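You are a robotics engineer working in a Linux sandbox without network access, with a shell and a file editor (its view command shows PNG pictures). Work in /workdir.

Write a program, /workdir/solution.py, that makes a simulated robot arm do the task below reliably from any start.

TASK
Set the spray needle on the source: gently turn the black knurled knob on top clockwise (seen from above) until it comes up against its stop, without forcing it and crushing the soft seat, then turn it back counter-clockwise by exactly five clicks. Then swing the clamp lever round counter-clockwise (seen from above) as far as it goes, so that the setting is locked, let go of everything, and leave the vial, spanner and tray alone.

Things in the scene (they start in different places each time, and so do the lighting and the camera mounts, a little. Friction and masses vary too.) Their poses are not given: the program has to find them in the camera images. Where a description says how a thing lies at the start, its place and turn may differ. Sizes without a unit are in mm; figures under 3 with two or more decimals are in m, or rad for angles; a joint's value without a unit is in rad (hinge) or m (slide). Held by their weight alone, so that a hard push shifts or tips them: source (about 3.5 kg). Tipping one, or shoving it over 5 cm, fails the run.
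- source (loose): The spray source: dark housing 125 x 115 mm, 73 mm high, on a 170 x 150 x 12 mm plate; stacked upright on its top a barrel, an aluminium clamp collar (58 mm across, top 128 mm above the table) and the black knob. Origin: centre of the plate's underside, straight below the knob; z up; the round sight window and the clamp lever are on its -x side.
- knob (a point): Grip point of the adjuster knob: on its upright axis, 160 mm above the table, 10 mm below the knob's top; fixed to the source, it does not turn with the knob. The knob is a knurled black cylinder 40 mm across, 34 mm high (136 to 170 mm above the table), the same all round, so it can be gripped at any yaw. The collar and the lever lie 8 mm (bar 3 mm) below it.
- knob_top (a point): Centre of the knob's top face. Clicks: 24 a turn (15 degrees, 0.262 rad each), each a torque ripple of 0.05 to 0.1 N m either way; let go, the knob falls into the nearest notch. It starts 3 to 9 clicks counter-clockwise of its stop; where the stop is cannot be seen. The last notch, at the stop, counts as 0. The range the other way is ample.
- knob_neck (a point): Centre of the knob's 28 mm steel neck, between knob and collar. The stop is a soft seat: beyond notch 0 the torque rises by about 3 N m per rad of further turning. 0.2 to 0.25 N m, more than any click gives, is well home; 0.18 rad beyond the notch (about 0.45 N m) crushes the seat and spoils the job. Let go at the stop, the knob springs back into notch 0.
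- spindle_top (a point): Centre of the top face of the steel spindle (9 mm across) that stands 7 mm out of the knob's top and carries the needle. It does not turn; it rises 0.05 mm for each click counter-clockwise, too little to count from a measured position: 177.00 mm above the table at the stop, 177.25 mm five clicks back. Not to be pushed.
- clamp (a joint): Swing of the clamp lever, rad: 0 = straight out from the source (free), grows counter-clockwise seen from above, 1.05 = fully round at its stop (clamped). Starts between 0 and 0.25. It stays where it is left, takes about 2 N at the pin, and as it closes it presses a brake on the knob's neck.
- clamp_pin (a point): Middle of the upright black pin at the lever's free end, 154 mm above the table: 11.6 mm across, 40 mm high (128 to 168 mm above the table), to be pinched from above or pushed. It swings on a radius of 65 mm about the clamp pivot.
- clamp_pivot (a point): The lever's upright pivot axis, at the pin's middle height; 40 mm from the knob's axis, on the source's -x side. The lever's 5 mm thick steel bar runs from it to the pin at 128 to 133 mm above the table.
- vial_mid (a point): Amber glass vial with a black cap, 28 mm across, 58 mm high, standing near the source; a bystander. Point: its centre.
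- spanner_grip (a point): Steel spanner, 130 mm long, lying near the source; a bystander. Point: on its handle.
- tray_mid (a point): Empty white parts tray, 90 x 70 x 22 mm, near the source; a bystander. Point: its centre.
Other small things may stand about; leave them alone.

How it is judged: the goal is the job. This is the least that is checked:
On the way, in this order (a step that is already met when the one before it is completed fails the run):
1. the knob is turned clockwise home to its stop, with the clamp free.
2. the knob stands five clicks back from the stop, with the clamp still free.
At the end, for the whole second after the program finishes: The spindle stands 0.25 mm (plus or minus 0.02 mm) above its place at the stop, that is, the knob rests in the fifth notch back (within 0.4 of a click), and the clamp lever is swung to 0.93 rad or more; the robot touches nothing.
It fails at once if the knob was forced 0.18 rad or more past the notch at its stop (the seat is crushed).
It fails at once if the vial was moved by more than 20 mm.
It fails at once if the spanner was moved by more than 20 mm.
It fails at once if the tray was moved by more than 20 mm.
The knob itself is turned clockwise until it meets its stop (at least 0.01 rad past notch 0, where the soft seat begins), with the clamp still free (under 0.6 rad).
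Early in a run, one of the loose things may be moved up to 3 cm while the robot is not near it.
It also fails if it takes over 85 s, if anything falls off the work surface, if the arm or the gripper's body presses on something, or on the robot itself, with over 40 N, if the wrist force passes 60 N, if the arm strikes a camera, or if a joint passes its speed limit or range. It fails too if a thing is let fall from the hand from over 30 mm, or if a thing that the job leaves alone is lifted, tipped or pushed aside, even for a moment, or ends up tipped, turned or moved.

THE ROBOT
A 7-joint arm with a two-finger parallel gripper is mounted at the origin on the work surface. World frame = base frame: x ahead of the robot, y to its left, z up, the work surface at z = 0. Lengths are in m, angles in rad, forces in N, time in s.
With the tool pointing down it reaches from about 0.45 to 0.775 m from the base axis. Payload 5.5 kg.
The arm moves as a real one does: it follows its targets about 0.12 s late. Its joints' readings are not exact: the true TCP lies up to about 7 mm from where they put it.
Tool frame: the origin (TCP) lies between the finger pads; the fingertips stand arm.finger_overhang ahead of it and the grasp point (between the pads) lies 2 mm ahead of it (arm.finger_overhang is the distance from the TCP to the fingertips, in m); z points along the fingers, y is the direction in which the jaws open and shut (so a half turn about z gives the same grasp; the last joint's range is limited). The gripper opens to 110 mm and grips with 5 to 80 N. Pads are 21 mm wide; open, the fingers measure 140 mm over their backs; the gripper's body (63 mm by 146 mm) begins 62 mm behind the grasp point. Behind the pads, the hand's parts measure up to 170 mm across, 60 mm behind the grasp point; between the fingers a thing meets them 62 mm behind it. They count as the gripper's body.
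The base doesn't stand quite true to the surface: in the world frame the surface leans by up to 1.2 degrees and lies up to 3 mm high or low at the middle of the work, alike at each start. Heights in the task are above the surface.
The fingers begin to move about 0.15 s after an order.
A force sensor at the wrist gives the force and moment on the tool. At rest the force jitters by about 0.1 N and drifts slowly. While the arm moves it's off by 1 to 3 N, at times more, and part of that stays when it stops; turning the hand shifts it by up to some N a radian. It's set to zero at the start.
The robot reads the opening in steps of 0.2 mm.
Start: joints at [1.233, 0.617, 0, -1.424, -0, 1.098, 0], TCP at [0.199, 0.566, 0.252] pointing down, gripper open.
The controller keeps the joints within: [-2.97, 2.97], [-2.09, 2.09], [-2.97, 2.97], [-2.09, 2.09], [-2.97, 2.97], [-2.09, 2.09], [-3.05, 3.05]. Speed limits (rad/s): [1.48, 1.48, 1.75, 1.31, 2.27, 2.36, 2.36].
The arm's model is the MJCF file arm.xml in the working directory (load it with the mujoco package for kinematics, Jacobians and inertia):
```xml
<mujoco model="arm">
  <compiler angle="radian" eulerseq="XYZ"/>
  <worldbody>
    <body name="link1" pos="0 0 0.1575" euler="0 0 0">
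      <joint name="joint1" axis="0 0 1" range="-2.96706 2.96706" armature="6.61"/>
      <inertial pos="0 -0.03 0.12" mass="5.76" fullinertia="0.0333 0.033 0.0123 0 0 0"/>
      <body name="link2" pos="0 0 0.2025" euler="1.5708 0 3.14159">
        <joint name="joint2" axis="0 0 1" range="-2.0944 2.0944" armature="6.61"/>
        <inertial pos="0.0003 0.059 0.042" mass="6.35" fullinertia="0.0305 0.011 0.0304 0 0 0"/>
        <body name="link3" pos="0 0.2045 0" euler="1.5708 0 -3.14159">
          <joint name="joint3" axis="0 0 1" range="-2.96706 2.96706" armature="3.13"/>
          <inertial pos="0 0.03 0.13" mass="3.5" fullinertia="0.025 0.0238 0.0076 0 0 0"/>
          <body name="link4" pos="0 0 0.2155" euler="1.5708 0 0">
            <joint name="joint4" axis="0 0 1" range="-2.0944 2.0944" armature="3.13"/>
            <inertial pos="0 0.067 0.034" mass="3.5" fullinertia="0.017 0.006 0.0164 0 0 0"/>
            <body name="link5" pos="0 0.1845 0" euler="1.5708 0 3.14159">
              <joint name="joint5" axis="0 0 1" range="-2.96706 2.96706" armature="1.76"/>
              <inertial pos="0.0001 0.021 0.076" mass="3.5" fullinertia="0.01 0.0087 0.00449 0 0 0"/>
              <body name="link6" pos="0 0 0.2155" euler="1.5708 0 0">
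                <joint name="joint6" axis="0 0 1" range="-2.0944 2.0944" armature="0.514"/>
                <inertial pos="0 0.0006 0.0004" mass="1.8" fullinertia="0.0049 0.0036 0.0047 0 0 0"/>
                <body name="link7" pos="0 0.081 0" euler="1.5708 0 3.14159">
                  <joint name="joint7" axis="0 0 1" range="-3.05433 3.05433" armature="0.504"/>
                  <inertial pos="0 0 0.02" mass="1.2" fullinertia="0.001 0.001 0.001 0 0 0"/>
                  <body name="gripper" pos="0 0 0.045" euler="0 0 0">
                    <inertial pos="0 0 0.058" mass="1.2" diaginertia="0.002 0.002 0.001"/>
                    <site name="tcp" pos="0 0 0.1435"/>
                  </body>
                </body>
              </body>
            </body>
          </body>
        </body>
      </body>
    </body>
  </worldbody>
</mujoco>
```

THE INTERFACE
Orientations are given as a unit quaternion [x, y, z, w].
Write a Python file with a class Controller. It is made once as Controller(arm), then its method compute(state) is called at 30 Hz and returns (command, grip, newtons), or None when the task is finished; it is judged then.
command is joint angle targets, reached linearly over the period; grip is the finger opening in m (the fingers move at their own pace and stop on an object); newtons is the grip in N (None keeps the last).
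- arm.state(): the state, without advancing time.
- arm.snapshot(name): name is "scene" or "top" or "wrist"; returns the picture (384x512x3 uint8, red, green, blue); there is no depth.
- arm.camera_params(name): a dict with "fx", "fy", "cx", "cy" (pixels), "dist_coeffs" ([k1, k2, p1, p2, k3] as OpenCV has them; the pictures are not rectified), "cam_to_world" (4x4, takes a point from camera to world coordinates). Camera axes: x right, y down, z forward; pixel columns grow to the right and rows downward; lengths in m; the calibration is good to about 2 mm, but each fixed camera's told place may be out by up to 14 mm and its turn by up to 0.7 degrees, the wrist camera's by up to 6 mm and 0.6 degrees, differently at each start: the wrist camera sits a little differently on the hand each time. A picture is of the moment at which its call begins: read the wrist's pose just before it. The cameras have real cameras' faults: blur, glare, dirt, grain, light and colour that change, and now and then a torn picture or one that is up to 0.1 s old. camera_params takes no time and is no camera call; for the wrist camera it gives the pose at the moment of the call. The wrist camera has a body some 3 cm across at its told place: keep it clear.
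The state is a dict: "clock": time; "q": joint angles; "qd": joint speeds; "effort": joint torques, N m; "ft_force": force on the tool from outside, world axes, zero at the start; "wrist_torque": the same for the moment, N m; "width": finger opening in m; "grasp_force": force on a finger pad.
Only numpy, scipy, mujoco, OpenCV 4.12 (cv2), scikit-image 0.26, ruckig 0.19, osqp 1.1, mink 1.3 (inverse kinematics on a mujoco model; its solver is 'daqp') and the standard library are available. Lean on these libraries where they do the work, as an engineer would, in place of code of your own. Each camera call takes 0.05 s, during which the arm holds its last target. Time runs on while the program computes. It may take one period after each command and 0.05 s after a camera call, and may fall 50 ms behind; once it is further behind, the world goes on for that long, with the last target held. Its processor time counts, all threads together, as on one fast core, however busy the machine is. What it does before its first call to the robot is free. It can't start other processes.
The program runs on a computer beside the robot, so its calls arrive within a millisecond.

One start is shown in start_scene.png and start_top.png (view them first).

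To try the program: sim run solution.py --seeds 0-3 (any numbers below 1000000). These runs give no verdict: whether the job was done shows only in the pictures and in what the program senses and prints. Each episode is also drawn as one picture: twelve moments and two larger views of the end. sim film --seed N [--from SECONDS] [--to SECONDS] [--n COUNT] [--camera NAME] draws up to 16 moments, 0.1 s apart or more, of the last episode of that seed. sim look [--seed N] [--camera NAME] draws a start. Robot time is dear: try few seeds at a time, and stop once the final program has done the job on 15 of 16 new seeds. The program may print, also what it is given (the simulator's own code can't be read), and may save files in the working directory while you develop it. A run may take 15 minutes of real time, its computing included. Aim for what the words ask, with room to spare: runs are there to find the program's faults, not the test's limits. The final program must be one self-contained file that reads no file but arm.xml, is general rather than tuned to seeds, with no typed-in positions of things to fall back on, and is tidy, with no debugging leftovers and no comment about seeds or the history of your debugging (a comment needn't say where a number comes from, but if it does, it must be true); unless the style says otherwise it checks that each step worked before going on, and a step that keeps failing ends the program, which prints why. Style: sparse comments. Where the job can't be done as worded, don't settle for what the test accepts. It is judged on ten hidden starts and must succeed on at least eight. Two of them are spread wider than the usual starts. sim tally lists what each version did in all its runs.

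View /workdir/start_scene.png

View /workdir/start_top.png

```bash
cd /workdir; ls -la; sim --help; nproc
```

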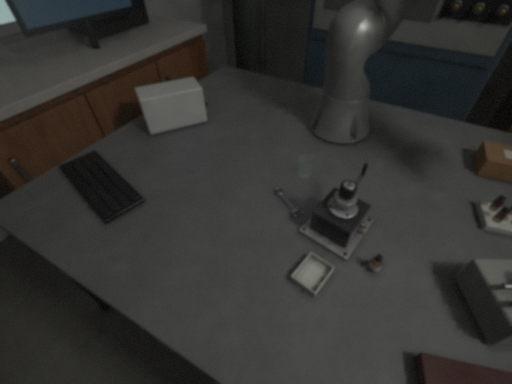

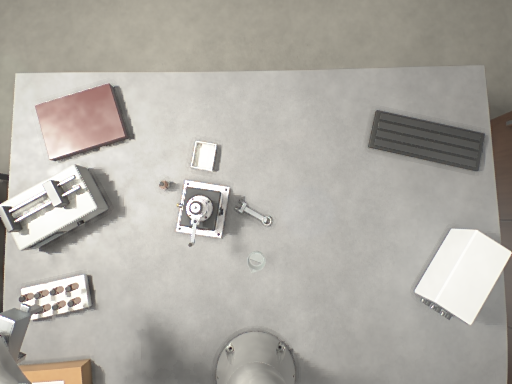

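```text
total 436
drwxr-xr-x  3 agent agent   4096 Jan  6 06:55 .
drwxr-xr-x 23 root  root    4096 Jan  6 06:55 ..
-rw-r--r--  1 agent agent   2241 Jan  1  1970 arm.xml
drwxr-xr-x  2 agent agent   4096 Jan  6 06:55 pics
-rw-r--r--  1 agent agent 218553 Jan  1  1970 start_scene.png
-rw-r--r--  1 agent agent 207440 Jan  1  1970 start_top.png
usage: sim [-h] {run,look,film,tally} ...

positional arguments:
  {run,look,film,tally}

options:
  -h, --help            show this help message and exit
4
```

```bash
cd /workdir; for c in run look film tally; do sim $c --help; done; ls pics; python -c "
import cv2
a=cv2.imread('start_top.png')[150:270,140:280];b=cv2.imread('start_scene.png')[150:270,270:410]
import numpy as np
cv2.imwrite('pics/z.png',cv2.resize(np.hstack([a,cv2.convertScaleAbs(b,alpha=2)]),None,fx=5,fy=5,interpolation=cv2.INTER_CUBIC))"
```

View /workdir/pics/z.png

```text
usage: sim run [-h] [--seeds SEEDS] [--film] program

positional arguments:
  program

options:
  -h, --help     show this help message and exit
  --seeds SEEDS
  --film
usage: sim look [-h] [--seed SEED] [--camera CAMERA]

options:
  -h, --help       show this help message and exit
  --seed SEED
  --camera CAMERA
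usage: sim film [-h] [--seed SEED] [--from START] [--to STOP] [--n N]
                [--camera CAMERA]

options:
  -h, --help       show this help message and exit
  --seed SEED
  --from START
  --to STOP
  --n N
  --camera CAMERA
usage: sim tally [-h] [program]

positional arguments:
  program

options:
  -h, --help  show this help message and exit
```

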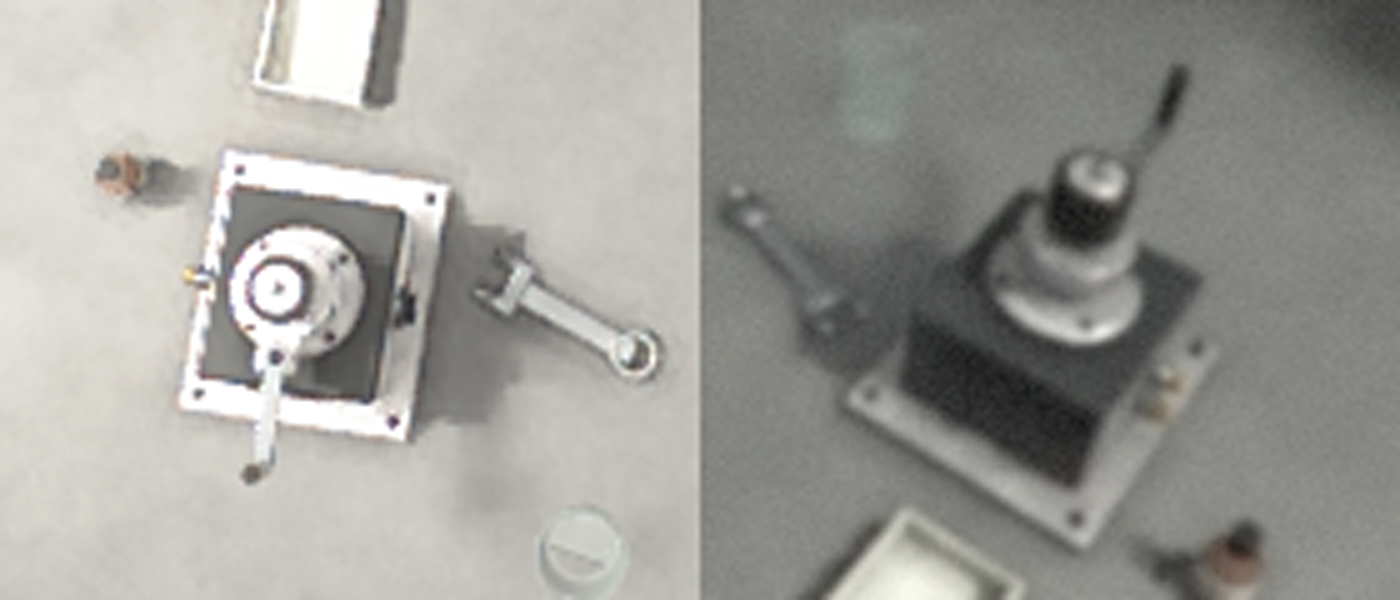

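```bash
cd /workdir; sim look --seed 1 --camera top; sim look --seed 1 --camera wrist; ls pics
```

```text
picture: /workdir/pics/look_1.png
picture: /workdir/pics/look_2.png
look_1.png
look_2.png
z.png
```

```bash
cd /workdir; for s in 2 3 4 5 6 7 8 9 10 11 12; do sim look --seed $s --camera top; done; python -c "
import cv2,numpy as np
ims=[cv2.imread(f'pics/look_{i}.png') for i in [1,3,4,5,6,7,8,9,10,11,12,13]]
print(ims[0].shape)
ims=[cv2.resize(i,(512,384)) for i in ims]
cv2.imwrite('pics/z.png',np.vstack([np.hstack(ims[i:i+4]) for i in (0,4,8)]))"
```

View /workdir/pics/z.png

View /workdir/pics/look_2.png

```text
picture: /workdir/pics/look_3.png
picture: /workdir/pics/look_4.png
picture: /workdir/pics/look_5.png
picture: /workdir/pics/look_6.png
picture: /workdir/pics/look_7.png
picture: /workdir/pics/look_8.png
picture: /workdir/pics/look_9.png
picture: /workdir/pics/look_10.png
picture: /workdir/pics/look_11.png
picture: /workdir/pics/look_12.png
picture: /workdir/pics/look_13.png
(384, 512, 3)
```

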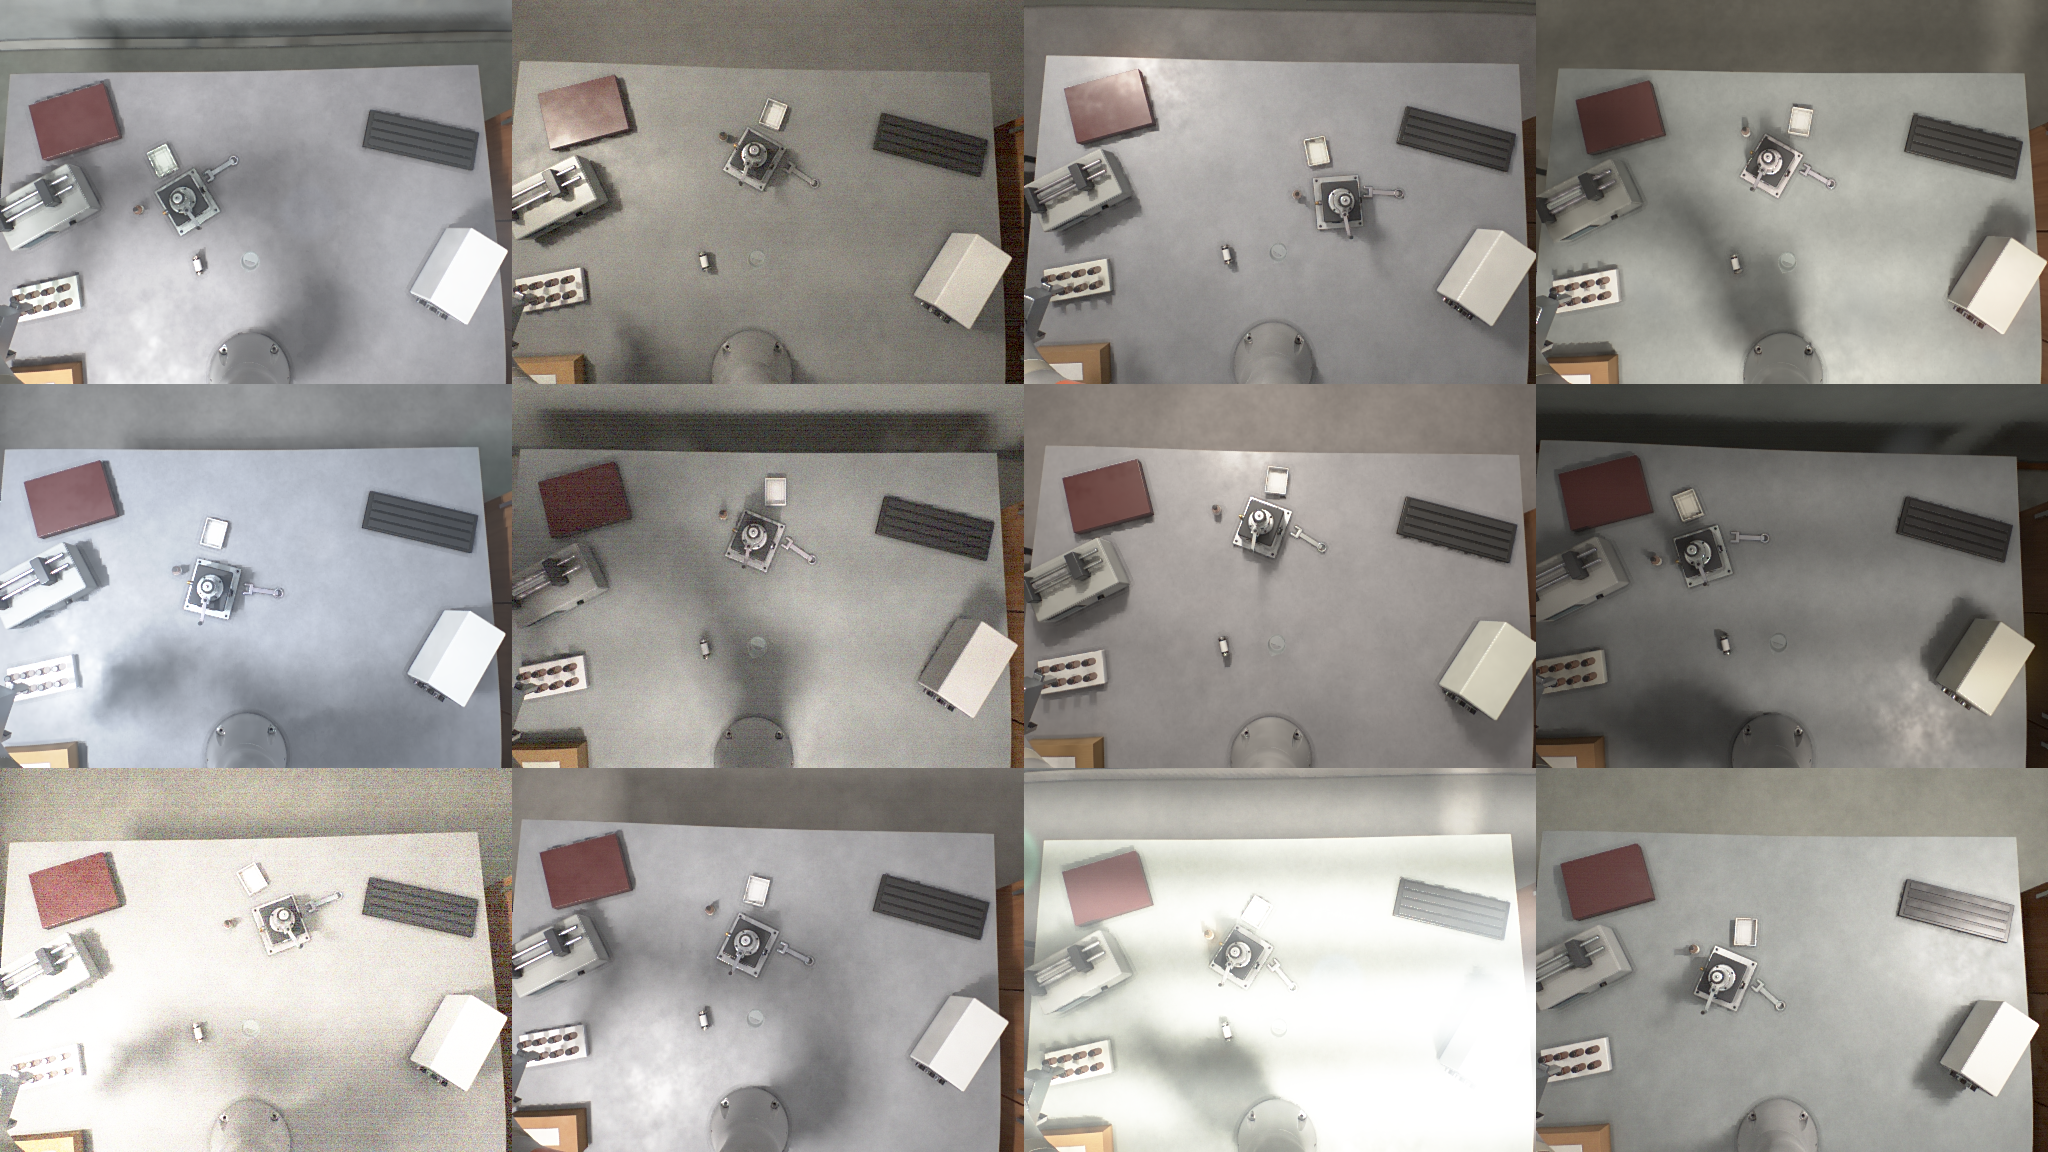

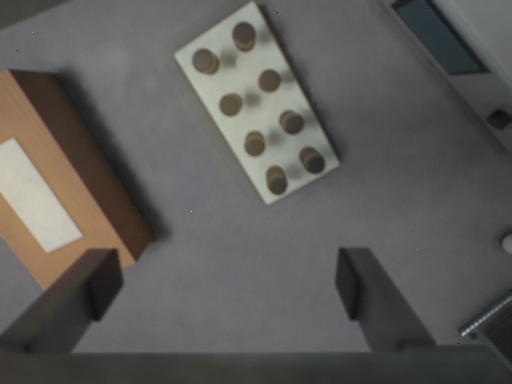

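```bash
cd /workdir; mkdir -p dev data; cat > dev/p0.py <<'E'
import numpy as np, pickle, time
class Controller:
    def __init__(s, arm):
        s.arm=arm; s.n=0; s.L=[]
        print('overhang',arm.finger_overhang,[a for a in dir(arm) if a[0]!='_'])
        s.d={}
        for c in ('top','scene','wrist'):
            s.d[c]=(arm.camera_params(c),[arm.snapshot(c) for _ in range(3)])
            print(c,s.d[c][0])
        s.q=np.array(arm.state()['q'])
    def compute(s, st):
        s.n+=1; s.L.append(st)
        if s.n>20:
            print(st)
            print(np.std([l['wrist_torque'] for l in s.L],0),np.std([l['ft_force'] for l in s.L],0),np.std([l['q'] for l in s.L],0))
            s.d['st']=st
            pickle.dump(s.d,open(f'data/p0_{time.time_ns()}.pkl','wb')); return None
        return s.q,0.11,None
E
sim run dev/p0.py --seeds 0-0; ls data
```

```text
seed 0: ran (2.42 s)
  peaks (forces smoothed over 0.04 s; joint_speed as a share of its limit): {'wrist_N': 0.03, 'joint_speed': 0.0}
  printed:
    overhang 0.014 ['Unreachable', 'camera_params', 'finger_overhang', 'snapshot', 'state']
    top {'fx': 383.36, 'fy': 383.36, 'cx': 257.02, 'cy': 168.45999999999998, 'dist_coeffs': array([ 0.16, -0.22,  0.  ,  0.  ,  0.  ]), 'cam_to_world': array([[-1.30156015e-02, -9.89830249e-01,  1.41656881e-01,
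             4.55915620e-01],
           [-9.99915050e-01,  1.29832645e-02, -1.15255933e-03,
            -4.11637795e-02],
           [-6.98330668e-04, -1.41659849e-01, -9.89915148e-01,
             1.25804937e+00],
           [ 0.00000000e+00,  0.00000000e+00,  0.00000000e+00,
             1.00000000e+00]])}
    scene {'fx': 278.4853333333333, 'fy': 278.4853333333333, 'cx': 262.5826666666666, 'cy': 192.43866666666665, 'dist_coeffs': array([0., 0., 0., 0., 0.]), 'cam_to_world': array([[-0.50596545,  0.63978206, -0.57851351,  1.0181347 ],
           [ 0.86248444,  0.38376151, -0.32992073,  0.2111231 ],
           [ 0.01093385, -0.66588739, -0.74597214,  0.66472903],
           [ 0.        ,  0.        ,  0.        ,  1.        ]])}
    wrist {'fx': 312.512, 'fy': 312.072, 'cx': 253.62800000000001, 'cy': 191.756, 'dist_coeffs': array([-0.05446,  0.06366,  0.00042,  0.00058, -0.02147]), 'cam_to_world': array([[ 9.43554260e-01, -3.13403192e-01, -1.07162481e-01,
             2.34904101e-01],
           [-3.31217522e-01, -8.92258488e-01, -3.06870892e-01,
             6.41721767e-01],
           [ 5.57684072e-04,  3.25043429e-01, -9.45698926e-01,
             3.75792020e-01],
           [ 0.00000000e+00,  0.00000000e+00,  0.00000000e+00,
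             1.00000000e+00]])}
    {'clock': 1.1167, 'q': array([ 1.23303296e+00,  6.17309408e-01, -5.66531171e-07, -1.42441721e+00,
           -2.17681906e-05,  1.09827876e+00, -3.12562514e-05]), 'qd': array([-4.87959010e-05, -1.82451200e-04,  1.78308069e-04, -5.11777618e-05,
            7.91124661e-04,  2.74038339e-05, -7.46178363e-04]), 'effort': array([ 4.43886929e-01, -6.02901112e+01, -3.29366377e-01,  2.48000265e+01,
           -6.25423814e-01, -2.30016569e-02, -7.19897620e-04]), 'ft_force': array([-0.04862789,  0.12324849, -0.02079138]), 'wrist_torque': array([-0.00355143,  0.00075057,  0.00597017]), 'grasp_force': 0.0, 'width': 0.109968}
    [0.00330591 0.00380385 0.00326864] [0.05207674 0.07349406 0.06801524] [1.83762493e-05 1.92864869e-05 1.92838592e-05 1.79400734e-05
     1.98759604e-05 1.57428407e-05 2.07543721e-05]
seed 0 drawn, picture: /workdir/pics/film_1_0.png
1 run
p0_1799218594363799472.pkl
```

```bash
cd /workdir; for s in $(seq 13 40); do sim look --seed $s --camera top >/dev/null; done; cat > dev/top.py <<'E'
import numpy as np, cv2
def project(cam, pts):
    T=cam['cam_to_world']; p=(np.asarray(pts,float)-T[:3,3])@T[:3,:3]
    x,y=p[...,0]/p[...,2],p[...,1]/p[...,2]
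    k1,k2,p1,p2,k3=cam['dist_coeffs']; r=np.minimum(x*x+y*y,1.2)
    g=1+r*(k1+r*(k2+r*k3))
    u=x*g+2*p1*x*y+p2*(r+2*x*x); v=y*g+p1*(r+2*y*y)+2*p2*x*y
    return np.stack([cam['fx']*u+cam['cx'],cam['fy']*v+cam['cy']],-1)
def plan(img,cam,xs,ys,z):
    X,Y=np.meshgrid(xs,ys,indexing='ij')
    uv=project(cam,np.stack([X,Y,np.full_like(X,z)],-1)).astype(np.float32)
    return cv2.remap(img,uv[...,0],uv[...,1],cv2.INTER_LINEAR,borderMode=cv2.BORDER_REPLICATE)
def template(yaw,step):
    a=np.arange(-54,55)*step/3
    a=np.arange(-3*21-1,3*21+2)*step/3
    X,Y=np.meshgrid(a,a,indexing='ij')
    x=X*np.cos(yaw)+Y*np.sin(yaw); y=Y*np.cos(yaw)-X*np.sin(yaw); r=np.hypot(x,y)
    t=np.full_like(x,.7)
    t[(abs(x)<.080)&(abs(y)<.071)]=.85
    t[(abs(x)<.0625)&(abs(y)<.0575)]=.2
    t[r<.042]=.85
    t[r<.022]=.45
    t[r<.013]=.85
    t[(x<-.03)&(abs(y)<.007)]=.85
    return cv2.resize(t.astype(np.float32),None,fx=1/3,fy=1/3,interpolation=cv2.INTER_AREA)
def find(img,cam):
    step=.004
    xs=np.arange(.25,.95,step); ys=np.arange(-.5,.5,step)
    p=plan(cv2.GaussianBlur(img,(0,0),.7),cam,xs,ys,.085)
    best=[]
    for yaw in np.radians(np.arange(-180,180,6)):
        t=template(yaw,step); s=cv2.matchTemplate(p,t,cv2.TM_CCOEFF_NORMED)
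        i,j=np.unravel_index(s.argmax(),s.shape); h=t.shape[0]//2
        best.append((s[i,j],xs[i+h],ys[j+h],yaw))
    best.sort(reverse=True)
    return best
if __name__=='__main__':
    import pickle,glob,time
    cam=pickle.load(open(sorted(glob.glob('data/p0*'))[0],'rb'))['top'][0]
    for i in [1]+list(range(3,42)):
        im=cv2.imread(f'pics/look_{i}.png',0).astype(np.float32)
        t=time.time(); b=find(im,cam)
        o=[c for c in b if np.hypot(c[1]-b[0][1],c[2]-b[0][2])>.05]
        print(i,np.round(b[0],3),round(np.degrees(b[0][3])),np.round(o[0],2) if o else None,round(time.time()-t,2))
E
python dev/top.py
```

```text
1 [0.608 0.53  0.184 0.524] 30 None 0.06
3 [ 0.551  0.666  0.004 -0.524] -30 [ 0.33  0.35  0.19 -1.15] 0.05
4 [ 0.614  0.522 -0.224  0.105] 6 None 0.05
5 [ 0.592  0.646  0.032 -0.524] -30 None 0.05
6 [ 0.538  0.518  0.1   -0.314] -18 None 0.05
7 [ 0.672  0.674  0.004 -0.419] -24 None 0.04
8 [ 0.467  0.718  0.02  -0.419] -24 [ 0.34  0.78  0.41 -2.93] 0.04
9 [0.626 0.626 0.248 0.314] 18 None 0.05
10 [ 0.622  0.674 -0.124  0.419] 24 None 0.05
11 [ 0.68   0.606  0.028 -0.524] -30 None 0.06
12 [ 0.659  0.57   0.088 -0.628] -36 None 0.05
13 [ 0.62   0.502  0.176 -0.419] -24 None 0.05
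14 [ 0.543  0.626  0.032 -0.314] -18 [ 0.28  0.78 -0.02 -2.51] 0.04
15 [ 0.512  0.586 -0.048  0.419] 24 [ 0.31  0.73  0.01 -0.21] 0.04
16 [ 0.536  0.618  0.02  -0.105] -6 [0.29 0.37 0.1  2.51] 0.04
17 [ 0.628  0.53   0.064 -0.209] -12 None 0.04
18 [ 0.603  0.546 -0.204 -0.209] -12 None 0.04
19 [ 0.646  0.638 -0.044 -0.524] -30 None 0.04
20 [ 0.565  0.674  0.024 -0.524] -30 [ 0.38  0.72 -0.42 -0.1 ] 0.05
21 [ 0.59   0.594 -0.092  0.   ] 0 None 0.05
22 [ 0.56   0.562  0.028 -0.524] -30 [ 0.36  0.73 -0.42 -0.1 ] 0.05
23 [ 0.499  0.682 -0.14  -2.932] -168 [ 0.26  0.81 -0.07  0.94] 0.04
24 [ 0.492  0.678 -0.084 -0.524] -30 [0.31 0.74 0.08 2.2 ] 0.04
25 [ 0.551  0.622 -0.088  0.   ] 0 [ 0.49  0.78  0.41 -1.26] 0.04
26 [0.559 0.63  0.016 0.209] 12 [0.33 0.79 0.   2.72] 0.04
27 [ 0.64   0.69  -0.16   0.209] 12 None 0.05
28 [ 0.595  0.614 -0.044 -0.209] -12 [ 0.34  0.63  0.14 -2.3 ] 0.04
29 [ 0.544  0.542  0.116 -0.628] -36 [0.29 0.47 0.17 0.  ] 0.04
30 [ 0.523  0.662  0.084 -0.314] -18 [0.41 0.85 0.34 0.31] 0.04
31 [ 0.539  0.65  -0.108  0.105] 6 None 0.05
32 [ 0.596  0.574  0.068 -0.209] -12 None 0.05
33 [ 0.559  0.694 -0.064 -0.209] -12 None 0.05
34 [ 0.621  0.59  -0.02  -0.314] -18 None 0.05
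35 [0.562 0.65  0.    0.209] 12 None 0.05
36 [ 0.687  0.55  -0.068  0.524] 30 None 0.05
37 [ 0.537  0.638  0.08  -0.105] -6 [0.35 0.67 0.28 2.3 ] 0.04
38 [0.637 0.55  0.02  0.209] 12 None 0.04
39 [ 0.491  0.686 -0.096  0.105] 6 [ 0.33  0.72  0.11 -2.51] 0.05
40 [ 0.49   0.534 -0.008 -0.209] -12 [ 0.32  0.68 -0.05 -0.52] 0.05
41 [ 0.636  0.522 -0.052 -0.524] -30 None 0.05
```

```bash
cd /workdir; cat > dev/p1.py <<'E'
import numpy as np, pickle, time, mujoco, cv2
from scipy.spatial.transform import Rotation as Rot
E
sed -n '2,/^if __name__/p' dev/top.py | sed '$d' >> dev/p1.py; cat >> dev/p1.py <<'E'
class Controller:
    def __init__(s, arm):
        s.arm=arm; s.m=mujoco.MjModel.from_xml_path('arm.xml'); s.d=mujoco.MjData(s.m); s.g=s.run(); s.L=[]; s.V=[]
    def fk(s,q):
        s.d.qpos[:]=q; mujoco.mj_kinematics(s.m,s.d); mujoco.mj_comPos(s.m,s.d)
        return s.d.site_xpos[0].copy(), s.d.site_xmat[0].reshape(3,3).copy()
    def ik(s,p,yaw,q):
        R=Rot.from_euler('z',yaw).as_matrix()@np.diag([-1,1,-1.]); q=q.copy(); J=np.zeros((6,7))
        for _ in range(50):
            a,B=s.fk(q); e=np.r_[p-a,Rot.from_matrix(R@B.T).as_rotvec()]
            mujoco.mj_jacSite(s.m,s.d,J[:3],J[3:],0); k=[0,1,3,4,5,6]
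            dq=np.linalg.solve(J[:,k],e); q[k]+=dq*min(1,.3/abs(dq).max())
        return q
    def go(s,q):
        q0=s.q; T=max(.5,np.max(abs(q-q0)/np.array([1.48,1.48,1.75,1.31,2.27,2.36,2.36]))*1.875/.7); n=int(T*30)+1
        for i in range(1,n+1):
            u=i/n; s.q=q0+(q-q0)*u**3*(10-15*u+6*u*u); yield
        for i in range(15): yield
    def run(s):
        s.q=np.array(s.st['q']); a=s.arm
        im=a.snapshot('top'); c=a.camera_params('top'); s.V.append(('top',c,im,s.q))
        _,x,y,yaw=find(cv2.cvtColor(im,cv2.COLOR_RGB2GRAY).astype(np.float32),c)[0]; print(x,y,yaw)
        s.guess=(x,y,yaw); az=np.arctan2(y,x)
        for z,t in ((.30,-1.5),(.30,0),(.30,1.5),(.23,1.5)):
            q=s.q.copy(); q[6]=-t; q[0]=az
            yield from s.go(s.ik(np.array([x,y,z]),az+t,q))
            q=a.state()['q']; c=a.camera_params('wrist'); s.V.append(('wrist',c,a.snapshot('wrist'),q))
        pickle.dump((s.guess,s.V,s.L),open(f'data/p1_{x:.3f}_{y:.3f}.pkl','wb'))
    def compute(s, st):
        s.st=st
        try: next(s.g)
        except StopIteration: return None
        s.L.append((st,s.q.copy()))
        return s.q,0.11,None
E
sim run dev/p1.py --seeds 9-11; python -c "
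import pickle,glob,cv2,numpy as np
R=[np.hstack([v[2] for v in pickle.load(open(f,'rb'))[1][1:]]) for f in sorted(glob.glob('data/p1*'))]
cv2.imwrite('pics/z.png',np.vstack(R)[...,::-1])"
```

View /workdir/pics/z.png

```text
seed 9: ran (10.13 s, 0.05 s of it while the program computed)
  peaks (forces smoothed over 0.04 s; joint_speed as a share of its limit): {'wrist_N': 2.59, 'joint_speed': 0.69}
  printed:
    0.6860000000000004 -0.11199999999999966 0.3141592653589793
seed 10: ran (9.77 s, 0.05 s of it while the program computed)
  peaks (forces smoothed over 0.04 s; joint_speed as a share of its limit): {'wrist_N': 2.58, 'joint_speed': 0.69}
  printed:
    0.5740000000000003 0.02800000000000047 -0.4188790204786391
seed 11: ran (9.47 s, 0.06 s of it while the program computed)
  peaks (forces smoothed over 0.04 s; joint_speed as a share of its limit): {'wrist_N': 2.6, 'joint_speed': 0.69}
  printed:
    0.5500000000000003 0.11600000000000055 -0.6283185307179586
seed 9 drawn, picture: /workdir/pics/film_4_9.png
seed 10 drawn, picture: /workdir/pics/film_4_10.png
seed 11 drawn, picture: /workdir/pics/film_4_11.png
3 run
```

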